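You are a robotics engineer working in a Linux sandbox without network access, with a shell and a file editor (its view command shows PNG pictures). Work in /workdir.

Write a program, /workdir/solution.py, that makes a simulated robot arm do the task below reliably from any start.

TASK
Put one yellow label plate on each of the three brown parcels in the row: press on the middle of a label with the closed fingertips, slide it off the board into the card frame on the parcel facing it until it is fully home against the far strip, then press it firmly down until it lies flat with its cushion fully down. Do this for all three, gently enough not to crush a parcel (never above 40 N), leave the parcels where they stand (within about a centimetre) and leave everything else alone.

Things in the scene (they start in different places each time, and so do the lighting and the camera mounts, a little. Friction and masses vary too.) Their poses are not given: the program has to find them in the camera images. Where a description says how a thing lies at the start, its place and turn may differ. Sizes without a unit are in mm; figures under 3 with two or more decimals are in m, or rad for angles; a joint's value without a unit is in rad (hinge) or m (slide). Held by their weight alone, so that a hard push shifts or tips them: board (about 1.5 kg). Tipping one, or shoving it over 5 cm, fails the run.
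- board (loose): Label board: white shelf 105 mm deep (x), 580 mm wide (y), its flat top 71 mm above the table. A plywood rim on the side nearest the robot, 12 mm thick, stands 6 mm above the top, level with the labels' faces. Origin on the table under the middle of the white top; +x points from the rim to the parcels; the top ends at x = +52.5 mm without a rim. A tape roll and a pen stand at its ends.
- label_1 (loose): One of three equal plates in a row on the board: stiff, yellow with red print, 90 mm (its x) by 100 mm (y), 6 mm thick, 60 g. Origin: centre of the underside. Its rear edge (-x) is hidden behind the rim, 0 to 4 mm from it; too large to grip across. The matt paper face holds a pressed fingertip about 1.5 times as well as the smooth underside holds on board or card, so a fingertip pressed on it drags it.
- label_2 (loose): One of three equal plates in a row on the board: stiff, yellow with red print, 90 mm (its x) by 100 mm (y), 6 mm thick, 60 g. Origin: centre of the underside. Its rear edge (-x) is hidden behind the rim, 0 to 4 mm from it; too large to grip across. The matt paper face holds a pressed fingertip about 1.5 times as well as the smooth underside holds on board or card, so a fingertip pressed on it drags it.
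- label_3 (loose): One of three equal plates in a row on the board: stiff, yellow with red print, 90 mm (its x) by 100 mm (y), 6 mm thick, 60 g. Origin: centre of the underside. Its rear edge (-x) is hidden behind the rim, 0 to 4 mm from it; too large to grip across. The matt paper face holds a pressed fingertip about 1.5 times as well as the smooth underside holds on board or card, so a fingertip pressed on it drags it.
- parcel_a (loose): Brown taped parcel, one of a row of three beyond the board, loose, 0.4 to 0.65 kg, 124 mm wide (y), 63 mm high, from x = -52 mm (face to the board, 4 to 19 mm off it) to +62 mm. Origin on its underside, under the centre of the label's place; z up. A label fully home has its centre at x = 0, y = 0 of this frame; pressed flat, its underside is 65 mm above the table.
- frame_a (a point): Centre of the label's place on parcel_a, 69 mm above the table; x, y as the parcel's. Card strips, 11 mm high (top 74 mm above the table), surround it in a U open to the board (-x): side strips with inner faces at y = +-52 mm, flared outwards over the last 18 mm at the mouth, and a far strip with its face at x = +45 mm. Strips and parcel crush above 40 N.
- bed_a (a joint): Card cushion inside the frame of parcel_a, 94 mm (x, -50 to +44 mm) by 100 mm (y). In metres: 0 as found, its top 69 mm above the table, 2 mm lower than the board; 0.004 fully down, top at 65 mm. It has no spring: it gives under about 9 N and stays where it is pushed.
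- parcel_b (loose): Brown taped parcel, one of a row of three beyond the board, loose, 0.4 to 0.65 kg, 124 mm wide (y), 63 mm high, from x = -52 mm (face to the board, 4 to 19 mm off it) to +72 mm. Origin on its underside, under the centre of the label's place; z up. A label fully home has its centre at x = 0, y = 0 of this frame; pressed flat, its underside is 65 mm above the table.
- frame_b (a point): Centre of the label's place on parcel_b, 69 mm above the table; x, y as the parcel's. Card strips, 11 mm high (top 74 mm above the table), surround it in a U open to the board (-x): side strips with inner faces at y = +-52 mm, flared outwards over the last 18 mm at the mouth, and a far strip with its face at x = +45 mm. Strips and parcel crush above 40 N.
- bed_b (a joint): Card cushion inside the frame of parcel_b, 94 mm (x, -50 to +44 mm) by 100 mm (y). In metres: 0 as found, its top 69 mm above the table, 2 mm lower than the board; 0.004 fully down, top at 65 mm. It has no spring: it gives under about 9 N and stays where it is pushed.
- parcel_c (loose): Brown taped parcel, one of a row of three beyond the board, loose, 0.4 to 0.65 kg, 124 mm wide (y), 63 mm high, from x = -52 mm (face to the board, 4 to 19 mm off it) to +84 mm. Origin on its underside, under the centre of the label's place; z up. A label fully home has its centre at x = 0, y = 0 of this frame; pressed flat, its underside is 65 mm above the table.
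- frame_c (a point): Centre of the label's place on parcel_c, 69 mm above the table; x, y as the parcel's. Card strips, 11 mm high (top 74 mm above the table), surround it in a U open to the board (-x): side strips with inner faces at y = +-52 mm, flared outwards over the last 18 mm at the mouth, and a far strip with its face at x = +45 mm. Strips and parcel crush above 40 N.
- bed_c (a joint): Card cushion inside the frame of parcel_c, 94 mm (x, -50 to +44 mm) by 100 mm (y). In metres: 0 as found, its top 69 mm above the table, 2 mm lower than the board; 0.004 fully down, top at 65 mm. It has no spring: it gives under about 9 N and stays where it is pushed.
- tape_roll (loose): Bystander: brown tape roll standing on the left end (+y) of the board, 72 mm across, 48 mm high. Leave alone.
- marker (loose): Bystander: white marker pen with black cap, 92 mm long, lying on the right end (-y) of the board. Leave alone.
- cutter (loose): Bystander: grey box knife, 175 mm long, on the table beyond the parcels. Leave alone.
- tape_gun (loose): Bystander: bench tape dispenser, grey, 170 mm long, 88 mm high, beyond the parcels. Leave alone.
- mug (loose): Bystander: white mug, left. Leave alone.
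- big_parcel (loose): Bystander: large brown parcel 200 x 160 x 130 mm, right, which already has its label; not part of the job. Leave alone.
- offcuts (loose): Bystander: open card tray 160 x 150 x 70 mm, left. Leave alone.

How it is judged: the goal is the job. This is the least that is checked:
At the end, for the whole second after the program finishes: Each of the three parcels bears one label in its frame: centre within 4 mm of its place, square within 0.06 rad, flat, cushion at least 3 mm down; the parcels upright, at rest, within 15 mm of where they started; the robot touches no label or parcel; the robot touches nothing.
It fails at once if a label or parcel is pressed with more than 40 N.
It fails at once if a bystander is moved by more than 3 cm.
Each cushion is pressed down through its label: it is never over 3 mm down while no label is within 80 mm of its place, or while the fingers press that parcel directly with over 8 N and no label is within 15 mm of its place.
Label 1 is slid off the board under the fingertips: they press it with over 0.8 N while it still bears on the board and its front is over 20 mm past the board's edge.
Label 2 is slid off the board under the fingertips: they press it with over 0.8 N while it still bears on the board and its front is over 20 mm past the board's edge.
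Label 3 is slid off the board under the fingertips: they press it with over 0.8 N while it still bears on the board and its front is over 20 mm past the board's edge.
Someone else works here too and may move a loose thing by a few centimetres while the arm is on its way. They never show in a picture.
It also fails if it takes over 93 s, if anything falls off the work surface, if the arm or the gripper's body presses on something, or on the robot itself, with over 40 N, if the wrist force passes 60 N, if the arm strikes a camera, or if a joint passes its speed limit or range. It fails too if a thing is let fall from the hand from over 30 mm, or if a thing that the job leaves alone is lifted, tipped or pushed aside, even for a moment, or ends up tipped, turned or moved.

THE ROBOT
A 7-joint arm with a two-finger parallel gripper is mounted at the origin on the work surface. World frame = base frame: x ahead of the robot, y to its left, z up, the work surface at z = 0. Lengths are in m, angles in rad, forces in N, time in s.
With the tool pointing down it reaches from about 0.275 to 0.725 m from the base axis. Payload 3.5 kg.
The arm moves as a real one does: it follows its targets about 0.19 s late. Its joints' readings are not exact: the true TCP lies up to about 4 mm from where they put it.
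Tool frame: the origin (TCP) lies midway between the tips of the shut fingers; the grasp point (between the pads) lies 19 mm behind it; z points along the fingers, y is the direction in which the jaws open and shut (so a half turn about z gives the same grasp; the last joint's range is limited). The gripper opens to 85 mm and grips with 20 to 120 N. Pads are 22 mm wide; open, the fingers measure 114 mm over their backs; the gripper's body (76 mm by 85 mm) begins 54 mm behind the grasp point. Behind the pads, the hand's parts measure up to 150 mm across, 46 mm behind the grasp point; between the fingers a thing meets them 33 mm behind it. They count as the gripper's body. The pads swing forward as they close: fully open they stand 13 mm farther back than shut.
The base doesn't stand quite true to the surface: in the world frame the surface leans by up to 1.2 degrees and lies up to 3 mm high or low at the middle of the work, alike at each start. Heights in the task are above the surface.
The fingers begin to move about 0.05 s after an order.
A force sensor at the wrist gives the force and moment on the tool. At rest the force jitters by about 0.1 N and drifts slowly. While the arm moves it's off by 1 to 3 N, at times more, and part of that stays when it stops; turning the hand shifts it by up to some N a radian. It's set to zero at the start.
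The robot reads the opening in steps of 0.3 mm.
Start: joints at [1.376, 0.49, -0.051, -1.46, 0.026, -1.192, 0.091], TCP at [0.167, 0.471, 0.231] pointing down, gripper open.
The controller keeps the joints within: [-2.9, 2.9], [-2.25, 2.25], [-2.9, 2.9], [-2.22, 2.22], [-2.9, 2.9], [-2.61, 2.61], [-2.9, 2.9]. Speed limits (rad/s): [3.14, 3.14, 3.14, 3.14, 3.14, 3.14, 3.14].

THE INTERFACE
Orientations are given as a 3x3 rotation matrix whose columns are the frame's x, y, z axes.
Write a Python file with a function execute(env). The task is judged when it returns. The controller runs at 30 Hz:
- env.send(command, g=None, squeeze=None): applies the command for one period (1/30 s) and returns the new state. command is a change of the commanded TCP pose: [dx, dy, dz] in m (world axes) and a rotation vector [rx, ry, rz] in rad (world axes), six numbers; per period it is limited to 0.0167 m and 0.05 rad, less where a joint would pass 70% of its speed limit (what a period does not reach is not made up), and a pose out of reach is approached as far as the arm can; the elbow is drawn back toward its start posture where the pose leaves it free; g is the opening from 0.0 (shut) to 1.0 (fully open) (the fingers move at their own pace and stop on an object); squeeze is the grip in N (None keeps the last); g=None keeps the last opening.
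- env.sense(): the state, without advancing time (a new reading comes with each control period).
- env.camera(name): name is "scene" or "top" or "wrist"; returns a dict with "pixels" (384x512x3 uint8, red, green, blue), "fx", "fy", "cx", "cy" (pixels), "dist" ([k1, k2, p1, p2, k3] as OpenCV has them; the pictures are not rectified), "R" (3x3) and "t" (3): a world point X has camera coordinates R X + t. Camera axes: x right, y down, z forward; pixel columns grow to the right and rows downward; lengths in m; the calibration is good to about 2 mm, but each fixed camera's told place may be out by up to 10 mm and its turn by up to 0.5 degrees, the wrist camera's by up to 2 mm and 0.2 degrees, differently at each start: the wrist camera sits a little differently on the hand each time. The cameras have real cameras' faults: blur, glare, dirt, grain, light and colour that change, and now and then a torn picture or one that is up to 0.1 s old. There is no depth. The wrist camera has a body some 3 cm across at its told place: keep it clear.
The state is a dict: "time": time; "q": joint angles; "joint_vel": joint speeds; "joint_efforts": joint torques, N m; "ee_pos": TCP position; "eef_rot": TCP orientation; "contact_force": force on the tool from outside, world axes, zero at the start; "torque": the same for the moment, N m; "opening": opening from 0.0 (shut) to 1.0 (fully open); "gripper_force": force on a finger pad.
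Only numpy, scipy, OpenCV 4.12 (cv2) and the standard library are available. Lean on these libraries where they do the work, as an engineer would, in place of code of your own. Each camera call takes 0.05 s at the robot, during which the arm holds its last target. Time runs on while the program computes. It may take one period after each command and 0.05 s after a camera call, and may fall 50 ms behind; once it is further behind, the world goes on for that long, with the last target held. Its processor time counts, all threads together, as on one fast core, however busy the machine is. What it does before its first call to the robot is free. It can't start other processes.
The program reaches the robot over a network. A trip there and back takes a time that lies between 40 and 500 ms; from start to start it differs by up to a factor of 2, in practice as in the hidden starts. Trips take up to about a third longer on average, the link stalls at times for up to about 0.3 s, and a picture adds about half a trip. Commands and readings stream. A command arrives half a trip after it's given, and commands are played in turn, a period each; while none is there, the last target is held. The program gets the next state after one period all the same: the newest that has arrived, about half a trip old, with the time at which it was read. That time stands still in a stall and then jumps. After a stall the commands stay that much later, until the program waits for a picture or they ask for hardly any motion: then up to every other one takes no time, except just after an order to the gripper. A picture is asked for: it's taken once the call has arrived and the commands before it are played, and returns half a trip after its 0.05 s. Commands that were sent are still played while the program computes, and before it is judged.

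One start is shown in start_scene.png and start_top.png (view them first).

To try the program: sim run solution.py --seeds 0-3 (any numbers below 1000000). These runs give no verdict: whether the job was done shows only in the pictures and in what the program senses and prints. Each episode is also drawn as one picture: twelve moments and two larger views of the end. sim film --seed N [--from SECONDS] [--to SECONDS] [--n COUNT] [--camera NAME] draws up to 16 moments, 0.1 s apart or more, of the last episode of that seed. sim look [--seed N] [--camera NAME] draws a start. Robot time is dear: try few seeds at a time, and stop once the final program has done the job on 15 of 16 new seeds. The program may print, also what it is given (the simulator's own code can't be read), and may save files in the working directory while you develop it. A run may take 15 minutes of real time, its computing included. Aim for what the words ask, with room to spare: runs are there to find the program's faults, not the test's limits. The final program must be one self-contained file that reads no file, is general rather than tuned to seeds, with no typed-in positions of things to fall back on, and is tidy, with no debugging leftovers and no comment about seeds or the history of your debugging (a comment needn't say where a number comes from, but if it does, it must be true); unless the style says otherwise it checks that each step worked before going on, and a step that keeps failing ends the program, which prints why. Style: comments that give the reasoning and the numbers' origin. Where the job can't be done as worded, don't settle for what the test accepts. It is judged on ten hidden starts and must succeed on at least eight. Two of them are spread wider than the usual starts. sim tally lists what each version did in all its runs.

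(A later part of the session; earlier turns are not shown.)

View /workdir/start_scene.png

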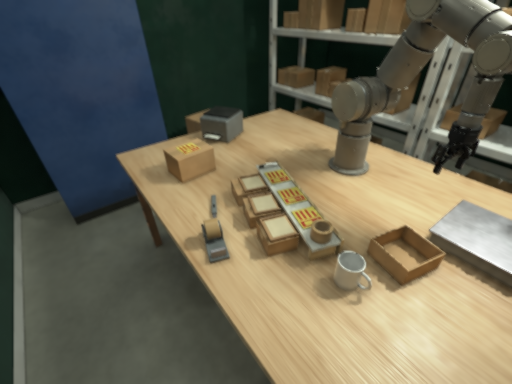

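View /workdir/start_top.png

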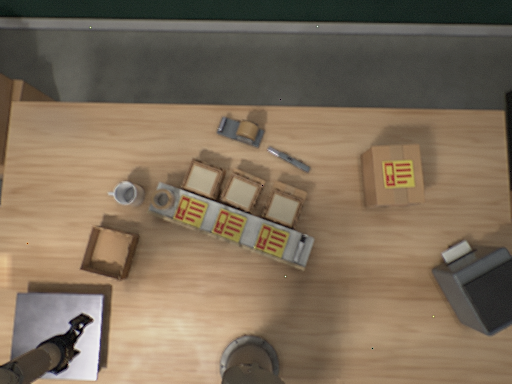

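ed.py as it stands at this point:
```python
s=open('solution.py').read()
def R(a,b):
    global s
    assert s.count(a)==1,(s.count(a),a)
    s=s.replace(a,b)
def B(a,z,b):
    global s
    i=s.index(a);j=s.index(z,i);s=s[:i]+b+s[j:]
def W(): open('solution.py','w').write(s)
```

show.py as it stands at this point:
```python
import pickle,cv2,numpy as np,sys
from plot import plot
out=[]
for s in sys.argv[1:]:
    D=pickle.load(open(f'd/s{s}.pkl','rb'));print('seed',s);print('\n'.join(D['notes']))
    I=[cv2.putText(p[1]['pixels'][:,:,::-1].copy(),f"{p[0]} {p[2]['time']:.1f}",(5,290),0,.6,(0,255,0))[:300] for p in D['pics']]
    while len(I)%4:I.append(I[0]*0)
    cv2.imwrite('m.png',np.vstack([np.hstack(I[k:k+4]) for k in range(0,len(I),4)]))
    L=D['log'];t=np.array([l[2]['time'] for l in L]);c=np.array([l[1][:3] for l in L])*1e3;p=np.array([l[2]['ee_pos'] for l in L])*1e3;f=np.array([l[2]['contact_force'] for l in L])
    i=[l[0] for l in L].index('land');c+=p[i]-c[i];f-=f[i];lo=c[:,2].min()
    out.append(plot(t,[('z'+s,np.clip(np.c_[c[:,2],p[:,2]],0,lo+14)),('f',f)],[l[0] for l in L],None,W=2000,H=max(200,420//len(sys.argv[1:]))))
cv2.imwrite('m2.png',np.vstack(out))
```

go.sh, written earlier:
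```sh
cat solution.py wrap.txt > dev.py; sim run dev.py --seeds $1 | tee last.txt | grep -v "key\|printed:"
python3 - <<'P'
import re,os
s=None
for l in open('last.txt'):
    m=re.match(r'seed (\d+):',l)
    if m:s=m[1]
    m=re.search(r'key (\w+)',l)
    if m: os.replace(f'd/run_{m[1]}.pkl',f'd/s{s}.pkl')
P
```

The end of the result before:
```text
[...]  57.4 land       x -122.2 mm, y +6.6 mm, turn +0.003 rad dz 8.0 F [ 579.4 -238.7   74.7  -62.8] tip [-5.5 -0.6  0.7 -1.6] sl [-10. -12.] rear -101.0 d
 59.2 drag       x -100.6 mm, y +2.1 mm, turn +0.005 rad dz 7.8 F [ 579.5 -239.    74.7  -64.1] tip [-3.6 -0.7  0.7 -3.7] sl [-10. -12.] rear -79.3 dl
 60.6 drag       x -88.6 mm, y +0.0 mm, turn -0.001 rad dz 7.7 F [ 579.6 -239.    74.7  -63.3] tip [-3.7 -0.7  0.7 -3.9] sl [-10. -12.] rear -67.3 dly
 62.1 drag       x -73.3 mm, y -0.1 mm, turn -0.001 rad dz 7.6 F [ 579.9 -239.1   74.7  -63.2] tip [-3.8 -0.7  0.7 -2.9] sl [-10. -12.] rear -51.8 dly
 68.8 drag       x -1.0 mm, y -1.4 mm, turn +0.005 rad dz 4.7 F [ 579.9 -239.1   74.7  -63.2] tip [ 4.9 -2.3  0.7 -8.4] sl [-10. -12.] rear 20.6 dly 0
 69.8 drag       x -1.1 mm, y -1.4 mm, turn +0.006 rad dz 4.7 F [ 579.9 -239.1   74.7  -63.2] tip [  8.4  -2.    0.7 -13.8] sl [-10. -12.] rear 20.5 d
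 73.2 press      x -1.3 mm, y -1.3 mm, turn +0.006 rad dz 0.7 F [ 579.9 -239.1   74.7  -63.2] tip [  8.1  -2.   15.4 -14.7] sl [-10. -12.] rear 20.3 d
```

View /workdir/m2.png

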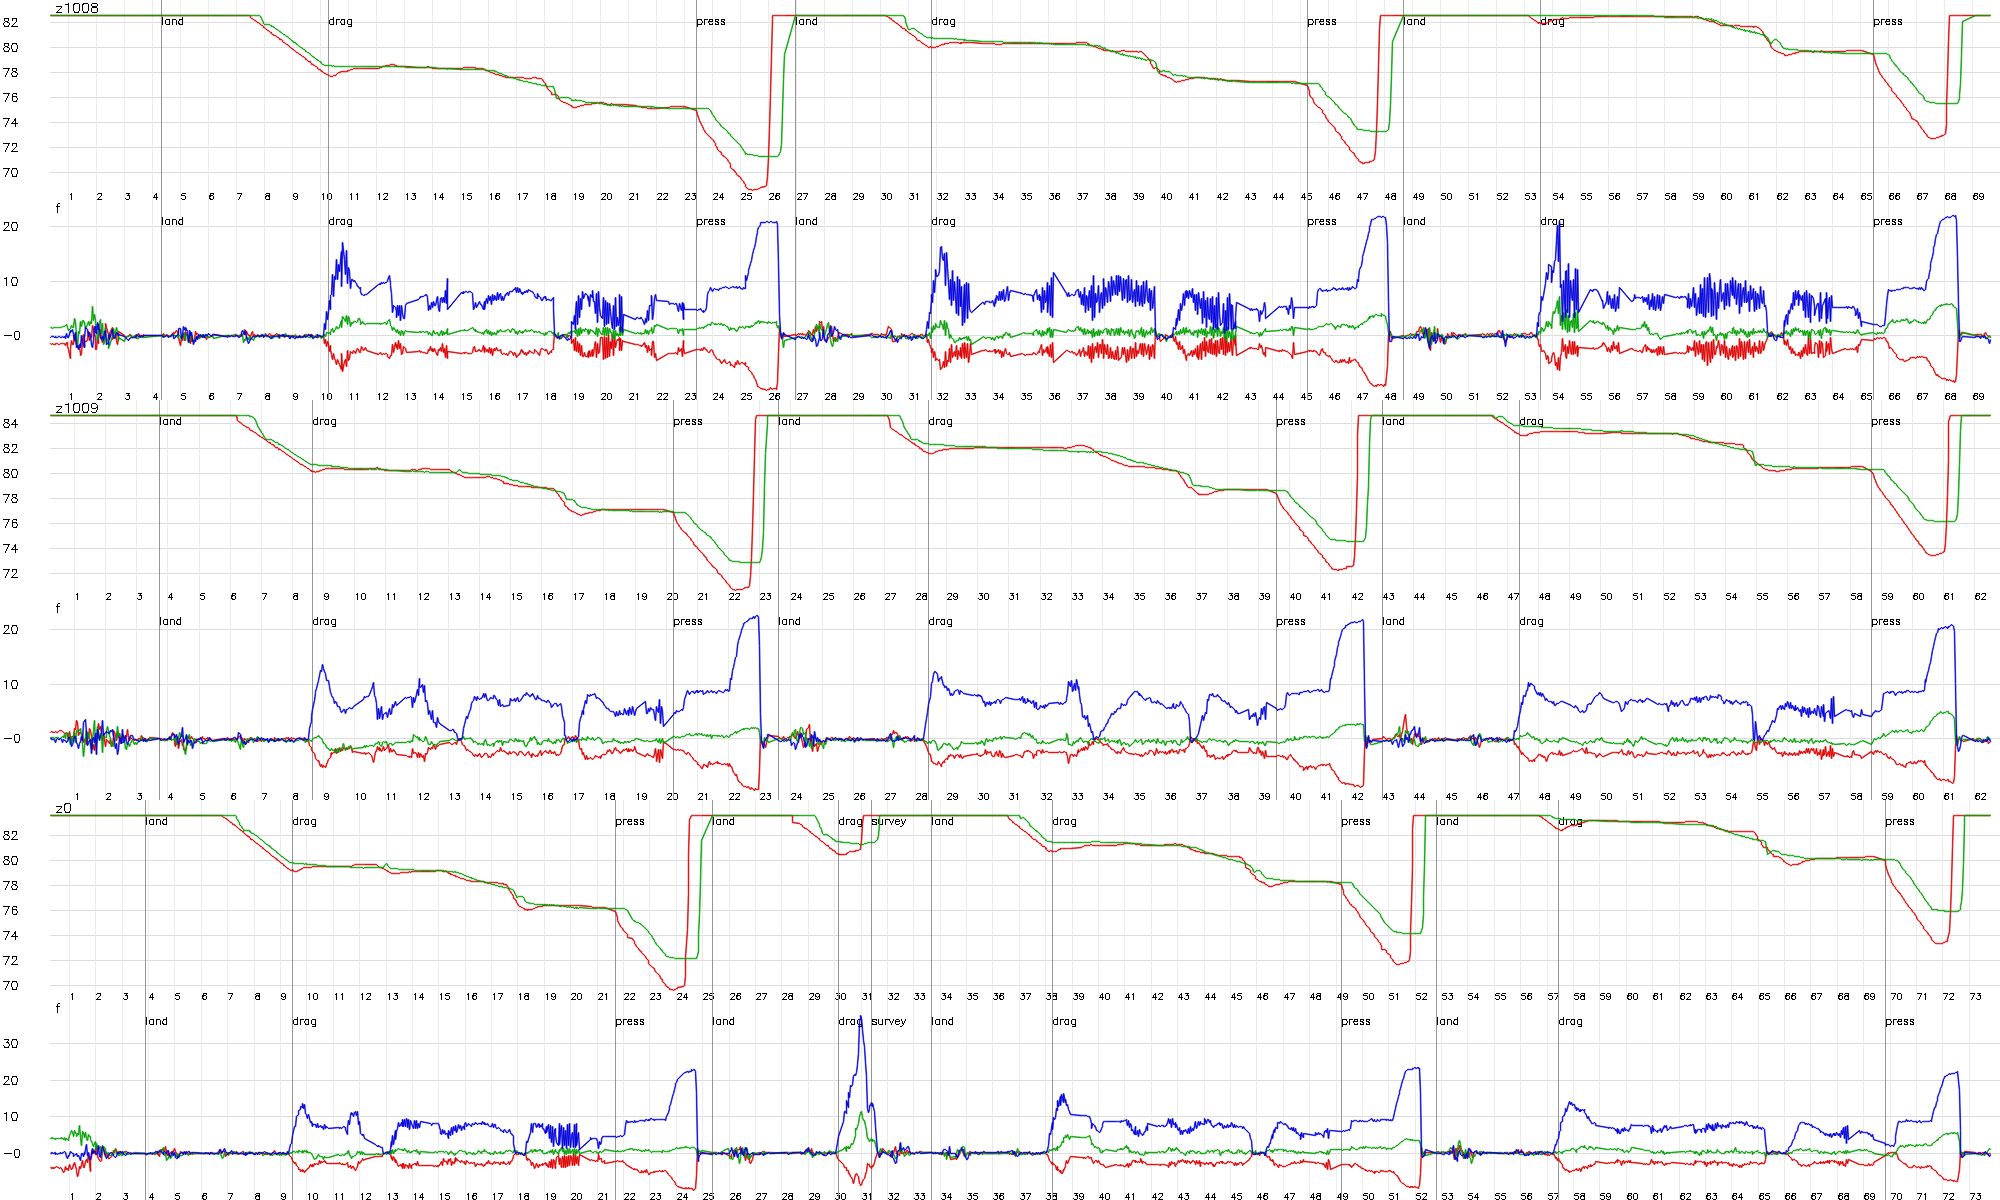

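```bash
cd /workdir; python3 - <<'E'
import pickle,numpy as np
np.set_printoptions(precision=1,suppress=True,linewidth=200)
L=pickle.load(open('d/s0.pkl','rb'))['log']
for l in [l for l in L if 29.7<l[2]['time']<31.2][::3]: s=l[2];print(round(s['time'],2),round(l[1][2]*1e3+231.3,2),s['ee_pos']*1e3,s['contact_force'],s['joint_vel'][:6]*1e3)
from ed import *
B("GLIDE_SINK =","\n# Steering",'''GLIDE_SINK = 1.1 * MM       # speeds in a landing: the sink until it is felt makes about 10 N
GLIDE_SPEED = 5 * MM
''')
B("    def tilt_to","    def move",'''    @property
    def axis(self):
        return np.asarray(self.state["eef_rot"])[:, 2]

''')
R('''def describe(offset):''','''def into(slope):
    """The direction straight down into a plane that rises slightly by (dz/dx, dz/dy)."""
    return np.r_[slope, -1]


def describe(offset):''')
R("if self.force > 30:","if self.force > min(force + 17, 30):")
B("        # Joint friction makes brief","        change = (wanted",'''        # Joint friction makes brief peaks, and backing off for all of one would lose the label.
        # Only what is over 10 N too much counts in full again.
        error = self.force - force
        wanted = felt + (min(error, 4.0) + max(error - 10.0, 0.0)) * self.give
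''')
B("    def glide_down","        arm = self.arm\n        lowest",'''    def glide_down(self, heading, depth):
        """Sink along a shallow slope until the tips bear on something, by depth at most.

        Gliding along the heading of the slide, the joints already run the way they will in it.
        Were they to reverse after the landing, their friction would jolt the force.
        """
''')
R("arm.step(shifted(arm.goal, GLIDE_SPEED * period, z=-GLIDE_SINK * period))","arm.step(arm.goal + np.r_[GLIDE_SPEED * heading, -GLIDE_SINK, 0] * period)")
B("        # Take back what was","\n\n# ----","")
B("        # The tips can only slip forward","        self.touched = True",'''        at_start = self.front[0] < GATE - 4 * MM
        stroke = (self.aim(GATE) if at_start else shifted(self.label, 30 * MM))[:2] - self.label[:2]
        heading = stroke / np.linalg.norm(stroke)
        # The tips can only slip forward, so they are aimed 4 mm behind the centre.
        back = 4 * MM + margin * GLIDE_SPEED / GLIDE_SINK
        self.pads = self.pad_slope(stroke)
        arm.move(self.label + np.r_[-back * heading, error + margin, 0],
                 np.cross(arm.axis, into(self.pads)))
        self.tip.glide_down(heading, margin + 5 * MM)
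''')
R("self.label = shifted(self.label, GLIDE_SPEED * arm.delay)  #","self.label[:2] += heading * GLIDE_SPEED * arm.delay  #")
R("\n# Appearance,","GATE = MOUTH - 4 * MM       # where the label's front is to be on the frame's axis\n\n# Appearance,")
R("self.drag(MOUTH - 14 * MM)","self.drag(GATE - 10 * MM)");R("self.drag(MOUTH - 4 * MM)","self.drag(GATE)")
R("        self.touched = False\n","        self.pads = np.zeros(2)          # the commanded slope of the fingertips' ends\n        self.touched = False\n")
R("def aim(self, x, y):","def aim(self, x, y=0.0):")
B("    def steering_tilt","    def drag",'''    def pad_slope(self, stroke, toe_up=0.0):
        """The pads' slope for a stroke (dx, dy): flat on the label, but for steering it square."""
        way = np.linalg.norm(stroke)
        ahead = stroke / way
        right = turn(-np.pi / 2) @ ahead
        # Short strokes are asked for only part of the turn, so that the steering settles.
        lean = LEAN_PER_TURN_RATE * self.offset[3] / max(way, 24 * MM)
        return self.surface.slope() + np.clip(lean, -MOST_LEAN, MOST_LEAN) * right + toe_up * ahead

    def tilt_pads(self, slope, way):
        """The hand's rotation toward a slope of the pads over a bit of way.

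        At 1 rad per metre the wrist, about 0.3 m up, keeps its direction, and so do the joints.
        """
        before, change = self.pads, slope - self.pads
        self.pads = before + change / max(np.linalg.norm(change) / way, 1.0)
        return np.cross(into(before), into(self.pads))

''')
B("        tilts = [","        for x in stops",'''        stroke = (self.aim(stops[-1], y) - self.label)[:2]
        slope = self.pad_slope(stroke, toe_up) if np.linalg.norm(stroke) > 8 * MM else self.pads
''')
R("tilts.pop() if tilts else 0.0)","self.tilt_pads(slope, speed * DT))")
R('''                self.sunk -= motion[2]
''','''                self.sunk -= motion[2]
                # Sideways strokes are too short for the regulator to learn the table's lean.
                sideways = turn(self.frame[3])[:, 1]
                motion[2] += (lean @ sideways) * (sideways @ motion[:2])
''')
R("        for x in stops:\n","        lean = self.surface.slope()\n        for x in stops:\n")
R("MOST_LEAN = 0.018","MOST_LEAN = 0.015")
W()
E
awk 'length>100{print FNR}' solution.py; bash go.sh 1009,0,8; python3 show.py 1009 0 8| grep -v "x -[0-9]\.\|survey" | cut -c1-150
```

View /workdir/m2.png

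```text
29.75 81.07 [457.2 -76.5  82. ] [ 4.  -3.7  0.2] [ 0.  13.6 -2.3 20.2  3.  -0.5]
29.82 80.9 [457.7 -76.5  81.9] [ 3.8 -3.5  0.1] [-0.1 12.9 -0.  19.8  2.5 -0.7]
29.93 80.73 [458.4 -76.6  81.7] [ 3.9 -3.9  0.1] [ -0.5  13.1  -0.8  16.4   1.3 -13.7]
30.05 80.56 [458.8 -76.6  81.5] [ 4. -4.  0.] [-1.2 11.6  0.3 18.8  1.  -5. ]
30.15 80.39 [459.1 -76.7  81.5] [ 2.1 -3.8  4.7] [ -1.3  10.3  -2.9  17.8   2.4 -16.5]
30.15 80.42 [459.1 -76.7  81.5] [ 2.1 -3.8  4.7] [ -1.3  10.3  -2.9  17.8   2.4 -16.5]
30.35 80.35 [459.9 -76.9  81.4] [ 0.7 -3.   8.7] [ 1.   7.8 -1.  16.9 -0.9 -4.5]
30.43 80.42 [460.2 -77.   81.4] [ 0.1 -3.6 10.9] [-0.2 11.3 -1.5 18.9 -3.  -5.3]
30.54 80.57 [460.6 -77.2  81.4] [-1.6 -2.4 16.7] [ -2.1   9.   -0.7  16.2   1.6 -16.8]
30.65 80.63 [460.9 -77.3  81.4] [-2.9 -1.5 18.3] [  0.7   5.6  -0.8  10.6   1.4 -14.8]
30.7 80.66 [461.  -77.3  81.4] [-4.3 -1.3 21.3] [-6.8  2.6  1.1  8.1  9.  -9.9]
30.84 80.68 [461.6 -77.7  81.4] [-1.6  2.4 22.1] [-41.3  -0.2   0.6   5.   23.5  34.8]
30.94 80.75 [462.6 -79.   81.3] [-4.3  5.8 35.9] [-61.9 -10.2  28.1   1.6  27.2  11.8]
31.02 81.49 [463.1 -79.7  81.3] [-4.6  7.1 36.7] [-74.7  -9.6  28.8   1.   21.2  26.7]
31.14 87.71 [464.9 -81.9  81.3] [-3.1  4.7 29.3] [-59.6   5.   21.5  25.6  -3.    7.8]
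seed 1009: ran (66.19 s, 0.07 s of it while the program computed)
  peaks (forces smoothed over 0.04 s; joint_speed as a share of its limit): {'wrist_N': 26.09, 'joint_speed': 0.29}
    Label 1 is home (x -0.3 mm, y -0.0 mm, turn -0.011 rad), pressed down 4.3 mm
    Label 2 is home (x -0.8 mm, y -1.3 mm, turn -0.005 rad), pressed down 4.1 mm
    Label 3 is home (x -0.4 mm, y -0.9 mm, turn -0.009 rad), pressed down 4.1 mm
seed 0: ran (71.02 s, 0.05 s of it while the program computed)
  peaks (forces smoothed over 0.04 s; joint_speed as a share of its limit): {'wrist_N': 26.02, 'joint_speed': 0.27}
    Label 1 is home (x -1.0 mm, y +0.2 mm, turn -0.003 rad), pressed down 4.2 mm
    Label 2 is home (x -0.7 mm, y +0.5 mm, turn -0.019 rad), pressed down 4.1 mm
    Label 3 is home (x -0.4 mm, y -0.5 mm, turn -0.011 rad), pressed down 4.1 mm
seed 8: ran (69.49 s, 0.05 s of it while the program computed)
  peaks (forces smoothed over 0.04 s; joint_speed as a share of its limit): {'wrist_N': 24.63, 'joint_speed': 0.26}
    Label 1 is home (x -1.0 mm, y -0.3 mm, turn -0.006 rad), pressed down 4.1 mm
    Label 2 is home (x -0.5 mm, y +0.3 mm, turn -0.014 rad), pressed down 4.1 mm
    Label 3 is home (x -0.5 mm, y -1.7 mm, turn -0.011 rad), pressed down 4.1 mm
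seed 0 drawn, picture: /workdir/pics/film_39_0.png
seed 8 drawn, picture: /workdir/pics/film_39_8.png
seed 1009 drawn, picture: /workdir/pics/film_39_1009.png
3 run
seed 1009
  9.7 land       x -119.0 mm, y -7.4 mm, turn -0.022 rad dz 8.0 F [563.2  26.8  71.6 115.9] tip [-5.8 -2.7  1.1 -0.3] sl [ -2. -21.] rear -101.5 dly 0
 11.3 drag       x -101.6 mm, y -0.4 mm, turn -0.001 rad dz 7.6 F [563.7  26.7  71.6 114.2] tip [-4.5 -2.1  1.1  1.7] sl [ -3. -21.] rear -84.8 dly 0.
 12.7 drag       x -88.3 mm, y +0.1 mm, turn -0.003 rad dz 7.5 F [563.7  26.7  71.6 115.8] tip [-4.3 -1.9  1.1  3.1] sl [ -4. -21.] rear -71.5 dly 0.3
 14.1 drag       x -73.6 mm, y +0.4 mm, turn +0.001 rad dz 7.3 F [564.   26.7  71.6 116. ] tip [-4.5 -2.1  1.1  1.7] sl [ -6. -22.] rear -56.6 dly 0.3
 29.6 land       x -116.8 mm, y +1.3 mm, turn -0.083 rad dz 8.0 F [ 575.4 -126.1   72.8  160.5] tip [-8.1 -1.2  1.7 -0.6] sl [-10. -13.] rear -101.3 d
 31.0 drag       x -101.3 mm, y +3.1 mm, turn -0.056 rad dz 7.7 F [ 575.7 -126.2   72.8  160.2] tip [-6.6 -1.1  1.7  0.7] sl [-10. -12.] rear -87.1 dl
 32.3 drag       x -87.8 mm, y +3.0 mm, turn -0.025 rad dz 7.6 F [ 575.6 -126.2   72.8  161.6] tip [-6.6 -1.2  1.7 -2.4] sl [-10. -12.] rear -75.2 dly
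 33.7 drag       x -73.5 mm, y +0.3 mm, turn -0.000 rad dz 7.4 F [ 576.  -126.2   72.8  162.4] tip [-6.7 -1.2  1.7 -3.1] sl [-10. -12.] rear -61.6 dly
 49.0 land       x -121.7 mm, y -0.0 mm, turn +0.008 rad dz 8.0 F [ 596.6 -270.8   74.2   83. ] tip [-5.2 -0.1  1.6 -0.3] sl [-10. -12.] rear -101.3 d
 50.7 drag       x -101.1 mm, y -0.4 mm, turn -0.001 rad dz 7.7 F [ 596.9 -271.    74.2   80.6] tip [-3.8 -0.1  1.6  2.9] sl [-10. -12.] rear -81.0 dl
 52.0 drag       x -87.9 mm, y +0.8 mm, turn -0.004 rad dz 7.6 F [ 596.8 -271.1   74.2   84.7] tip [-3.8 -0.1  1.6  3.9] sl [-10. -12.] rear -67.8 dly
 53.4 drag       x -73.4 mm, y +0.0 mm, turn +0.002 rad dz 7.4 F [ 597.  -271.1   74.2   83.7] tip [-3.8 -0.   1.6  2.9] sl [-10. -12.] rear -52.8 dly
seed 0
 10.7 land       x -120.1 mm, y -5.0 mm, turn -0.041 rad dz 8.0 F [594.3  53.   71.3 -35. ] tip [-3.9 -1.3  0.5 -0.2] sl [ -2. -13.] rear -101.0 dly 0
 12.4 drag       x -101.7 mm, y -0.2 mm, turn -0.002 rad dz 7.7 F [594.5  53.   71.3 -37.1] tip [-1.7 -0.9  0.5  1.7] sl [ -3. -13.] rear -84.5 dly 0.
 13.8 drag       x -88.2 mm, y +0.4 mm, turn +0.004 rad dz 7.5 F [594.8  52.9  71.3 -36.2] tip [-1.9 -1.   0.5 -1.6] sl [ -6. -13.] rear -71.1 dly 0.3
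 15.3 drag       x -73.5 mm, y -0.1 mm, turn -0.000 rad dz 7.3 F [595.   52.9  71.3 -35.4] tip [-2.  -0.8  0.5 -2.1] sl [ -9. -13.] rear -55.9 dly 0.4
 32.1 land       x -115.8 mm, y +18.5 mm, turn -0.086 rad dz 8.0 F [581.  -96.6  72.7   3.3] tip [-4.9  4.7  0.7  0. ] sl [-10. -12.] rear -101.5 dly 
 33.9 drag       x -101.5 mm, y +1.8 mm, turn -0.042 rad dz 8.0 F [581.  -96.7  72.7   3.4] tip [-3.4  3.2  0.7 -6.9] sl [-10. -12.] rear -88.1 dly 0.
 35.3 drag       x -88.9 mm, y -0.0 mm, turn -0.025 rad dz 7.9 F [581.  -96.7  72.7   4.2] tip [-3.2  3.3  0.7  1.1] sl [-10. -12.] rear -76.2 dly 0.4
 36.8 drag       x -73.1 mm, y +0.0 mm, turn +0.001 rad dz 7.7 F [581.3 -96.7  72.7   3.7] tip [-3.4  3.3  0.7  0.7] sl [-10. -12.] rear -61.4 dly 0.4
 52.5 land       x -122.3 mm, y +6.0 mm, turn +0.004 rad dz 8.0 F [ 579.4 -238.7   74.7  -63.6] tip [-5.5  1.7  0.6 -0.9] sl [-11. -12.] rear -101.0 d
 54.3 drag       x -101.2 mm, y -0.2 mm, turn +0.001 rad dz 7.8 F [ 579.6 -239.    74.7  -63.6] tip [-3.7  1.1  0.6 -1.7] sl [-10. -12.] rear -79.9 dl
 55.7 drag       x -88.4 mm, y -0.3 mm, turn -0.001 rad dz 7.7 F [ 579.6 -239.    74.7  -62.8] tip [-3.7  1.2  0.6 -1.4] sl [-10. -12.] rear -67.2 dly
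 57.2 drag       x -73.3 mm, y +0.0 mm, turn +0.000 rad dz 7.5 F [ 579.9 -239.1   74.7  -62.6] tip [-3.8  1.2  0.6 -2. ] sl [-10. -12.] rear -51.7 dly
seed 8
  9.7 land       x -116.9 mm, y -2.9 mm, turn -0.005 rad dz 8.0 F [540.3 105.1  70.5  49.8] tip [-7.4 -1.5  1.4 -0.2] sl [-15. -17.] rear -101.1 dly 0
 11.3 drag       x -101.3 mm, y -0.4 mm, turn +0.001 rad dz 7.7 F [540.1 105.2  70.5  48.2] tip [-5.7 -1.3  1.4  0.4] sl [-15. -17.] rear -85.9 dly 0.
 12.7 drag       x -88.1 mm, y +0.3 mm, turn +0.000 rad dz 7.6 F [540.3 105.3  70.5  48.8] tip [-5.9 -1.3  1.4 -0.4] sl [-13. -17.] rear -72.5 dly 0.3
 14.2 drag       x -73.1 mm, y +0.2 mm, turn -0.003 rad dz 7.4 F [540.3 105.3  70.5  50.5] tip [-5.9 -1.3  1.4  0.9] sl [-11. -16.] rear -57.4 dly 0.3
 30.3 land       x -124.0 mm, y +6.1 mm, turn -0.042 rad dz 8.0 F [555.9 -41.3  72.2  81.6] tip [-5.5  1.2  1.3 -0.1] sl [-11. -14.] rear -101.2 dly 0
 32.1 drag       x -101.8 mm, y -0.8 mm, turn -0.001 rad dz 7.8 F [555.9 -41.3  72.2  77.4] tip [-3.9  0.5  1.3  0.5] sl [-11. -12.] rear -80.5 dly 0.
 33.5 drag       x -88.5 mm, y -1.2 mm, turn -0.002 rad dz 7.6 F [556.  -41.3  72.2  80.1] tip [-3.9  0.6  1.3 -1.4] sl [-11. -12.] rear -67.2 dly 0.3
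 35.0 drag       x -73.0 mm, y +1.3 mm, turn +0.002 rad dz 7.4 F [556.1 -41.3  72.2  80.5] tip [-3.9  0.6  1.3 -1. ] sl [-11. -12.] rear -51.9 dly 0.3
 51.6 land       x -117.6 mm, y -5.4 mm, turn +0.008 rad dz 8.0 F [ 559.4 -183.    73.9   36.1] tip [-4.8 -1.8  1.2 -1. ] sl [-11. -12.] rear -101.3 d
 53.2 drag       x -101.1 mm, y +0.2 mm, turn +0.001 rad dz 7.7 F [ 559.6 -183.2   73.9   33.8] tip [-2.9 -1.3  1.2 -0.3] sl [-11. -12.] rear -85.1 dl
 54.6 drag       x -87.9 mm, y +1.7 mm, turn +0.000 rad dz 7.5 F [ 559.7 -183.2   73.9   36.7] tip [-3.1 -1.4  1.2 -1.1] sl [-11. -12.] rear -71.7 dly
 56.0 drag       x -73.3 mm, y +0.1 mm, turn -0.000 rad dz 7.4 F [ 559.9 -183.2   73.9   36.7] tip [-3.1 -1.3  1.2 -0.7] sl [-11. -12.] rear -56.9 dly
```

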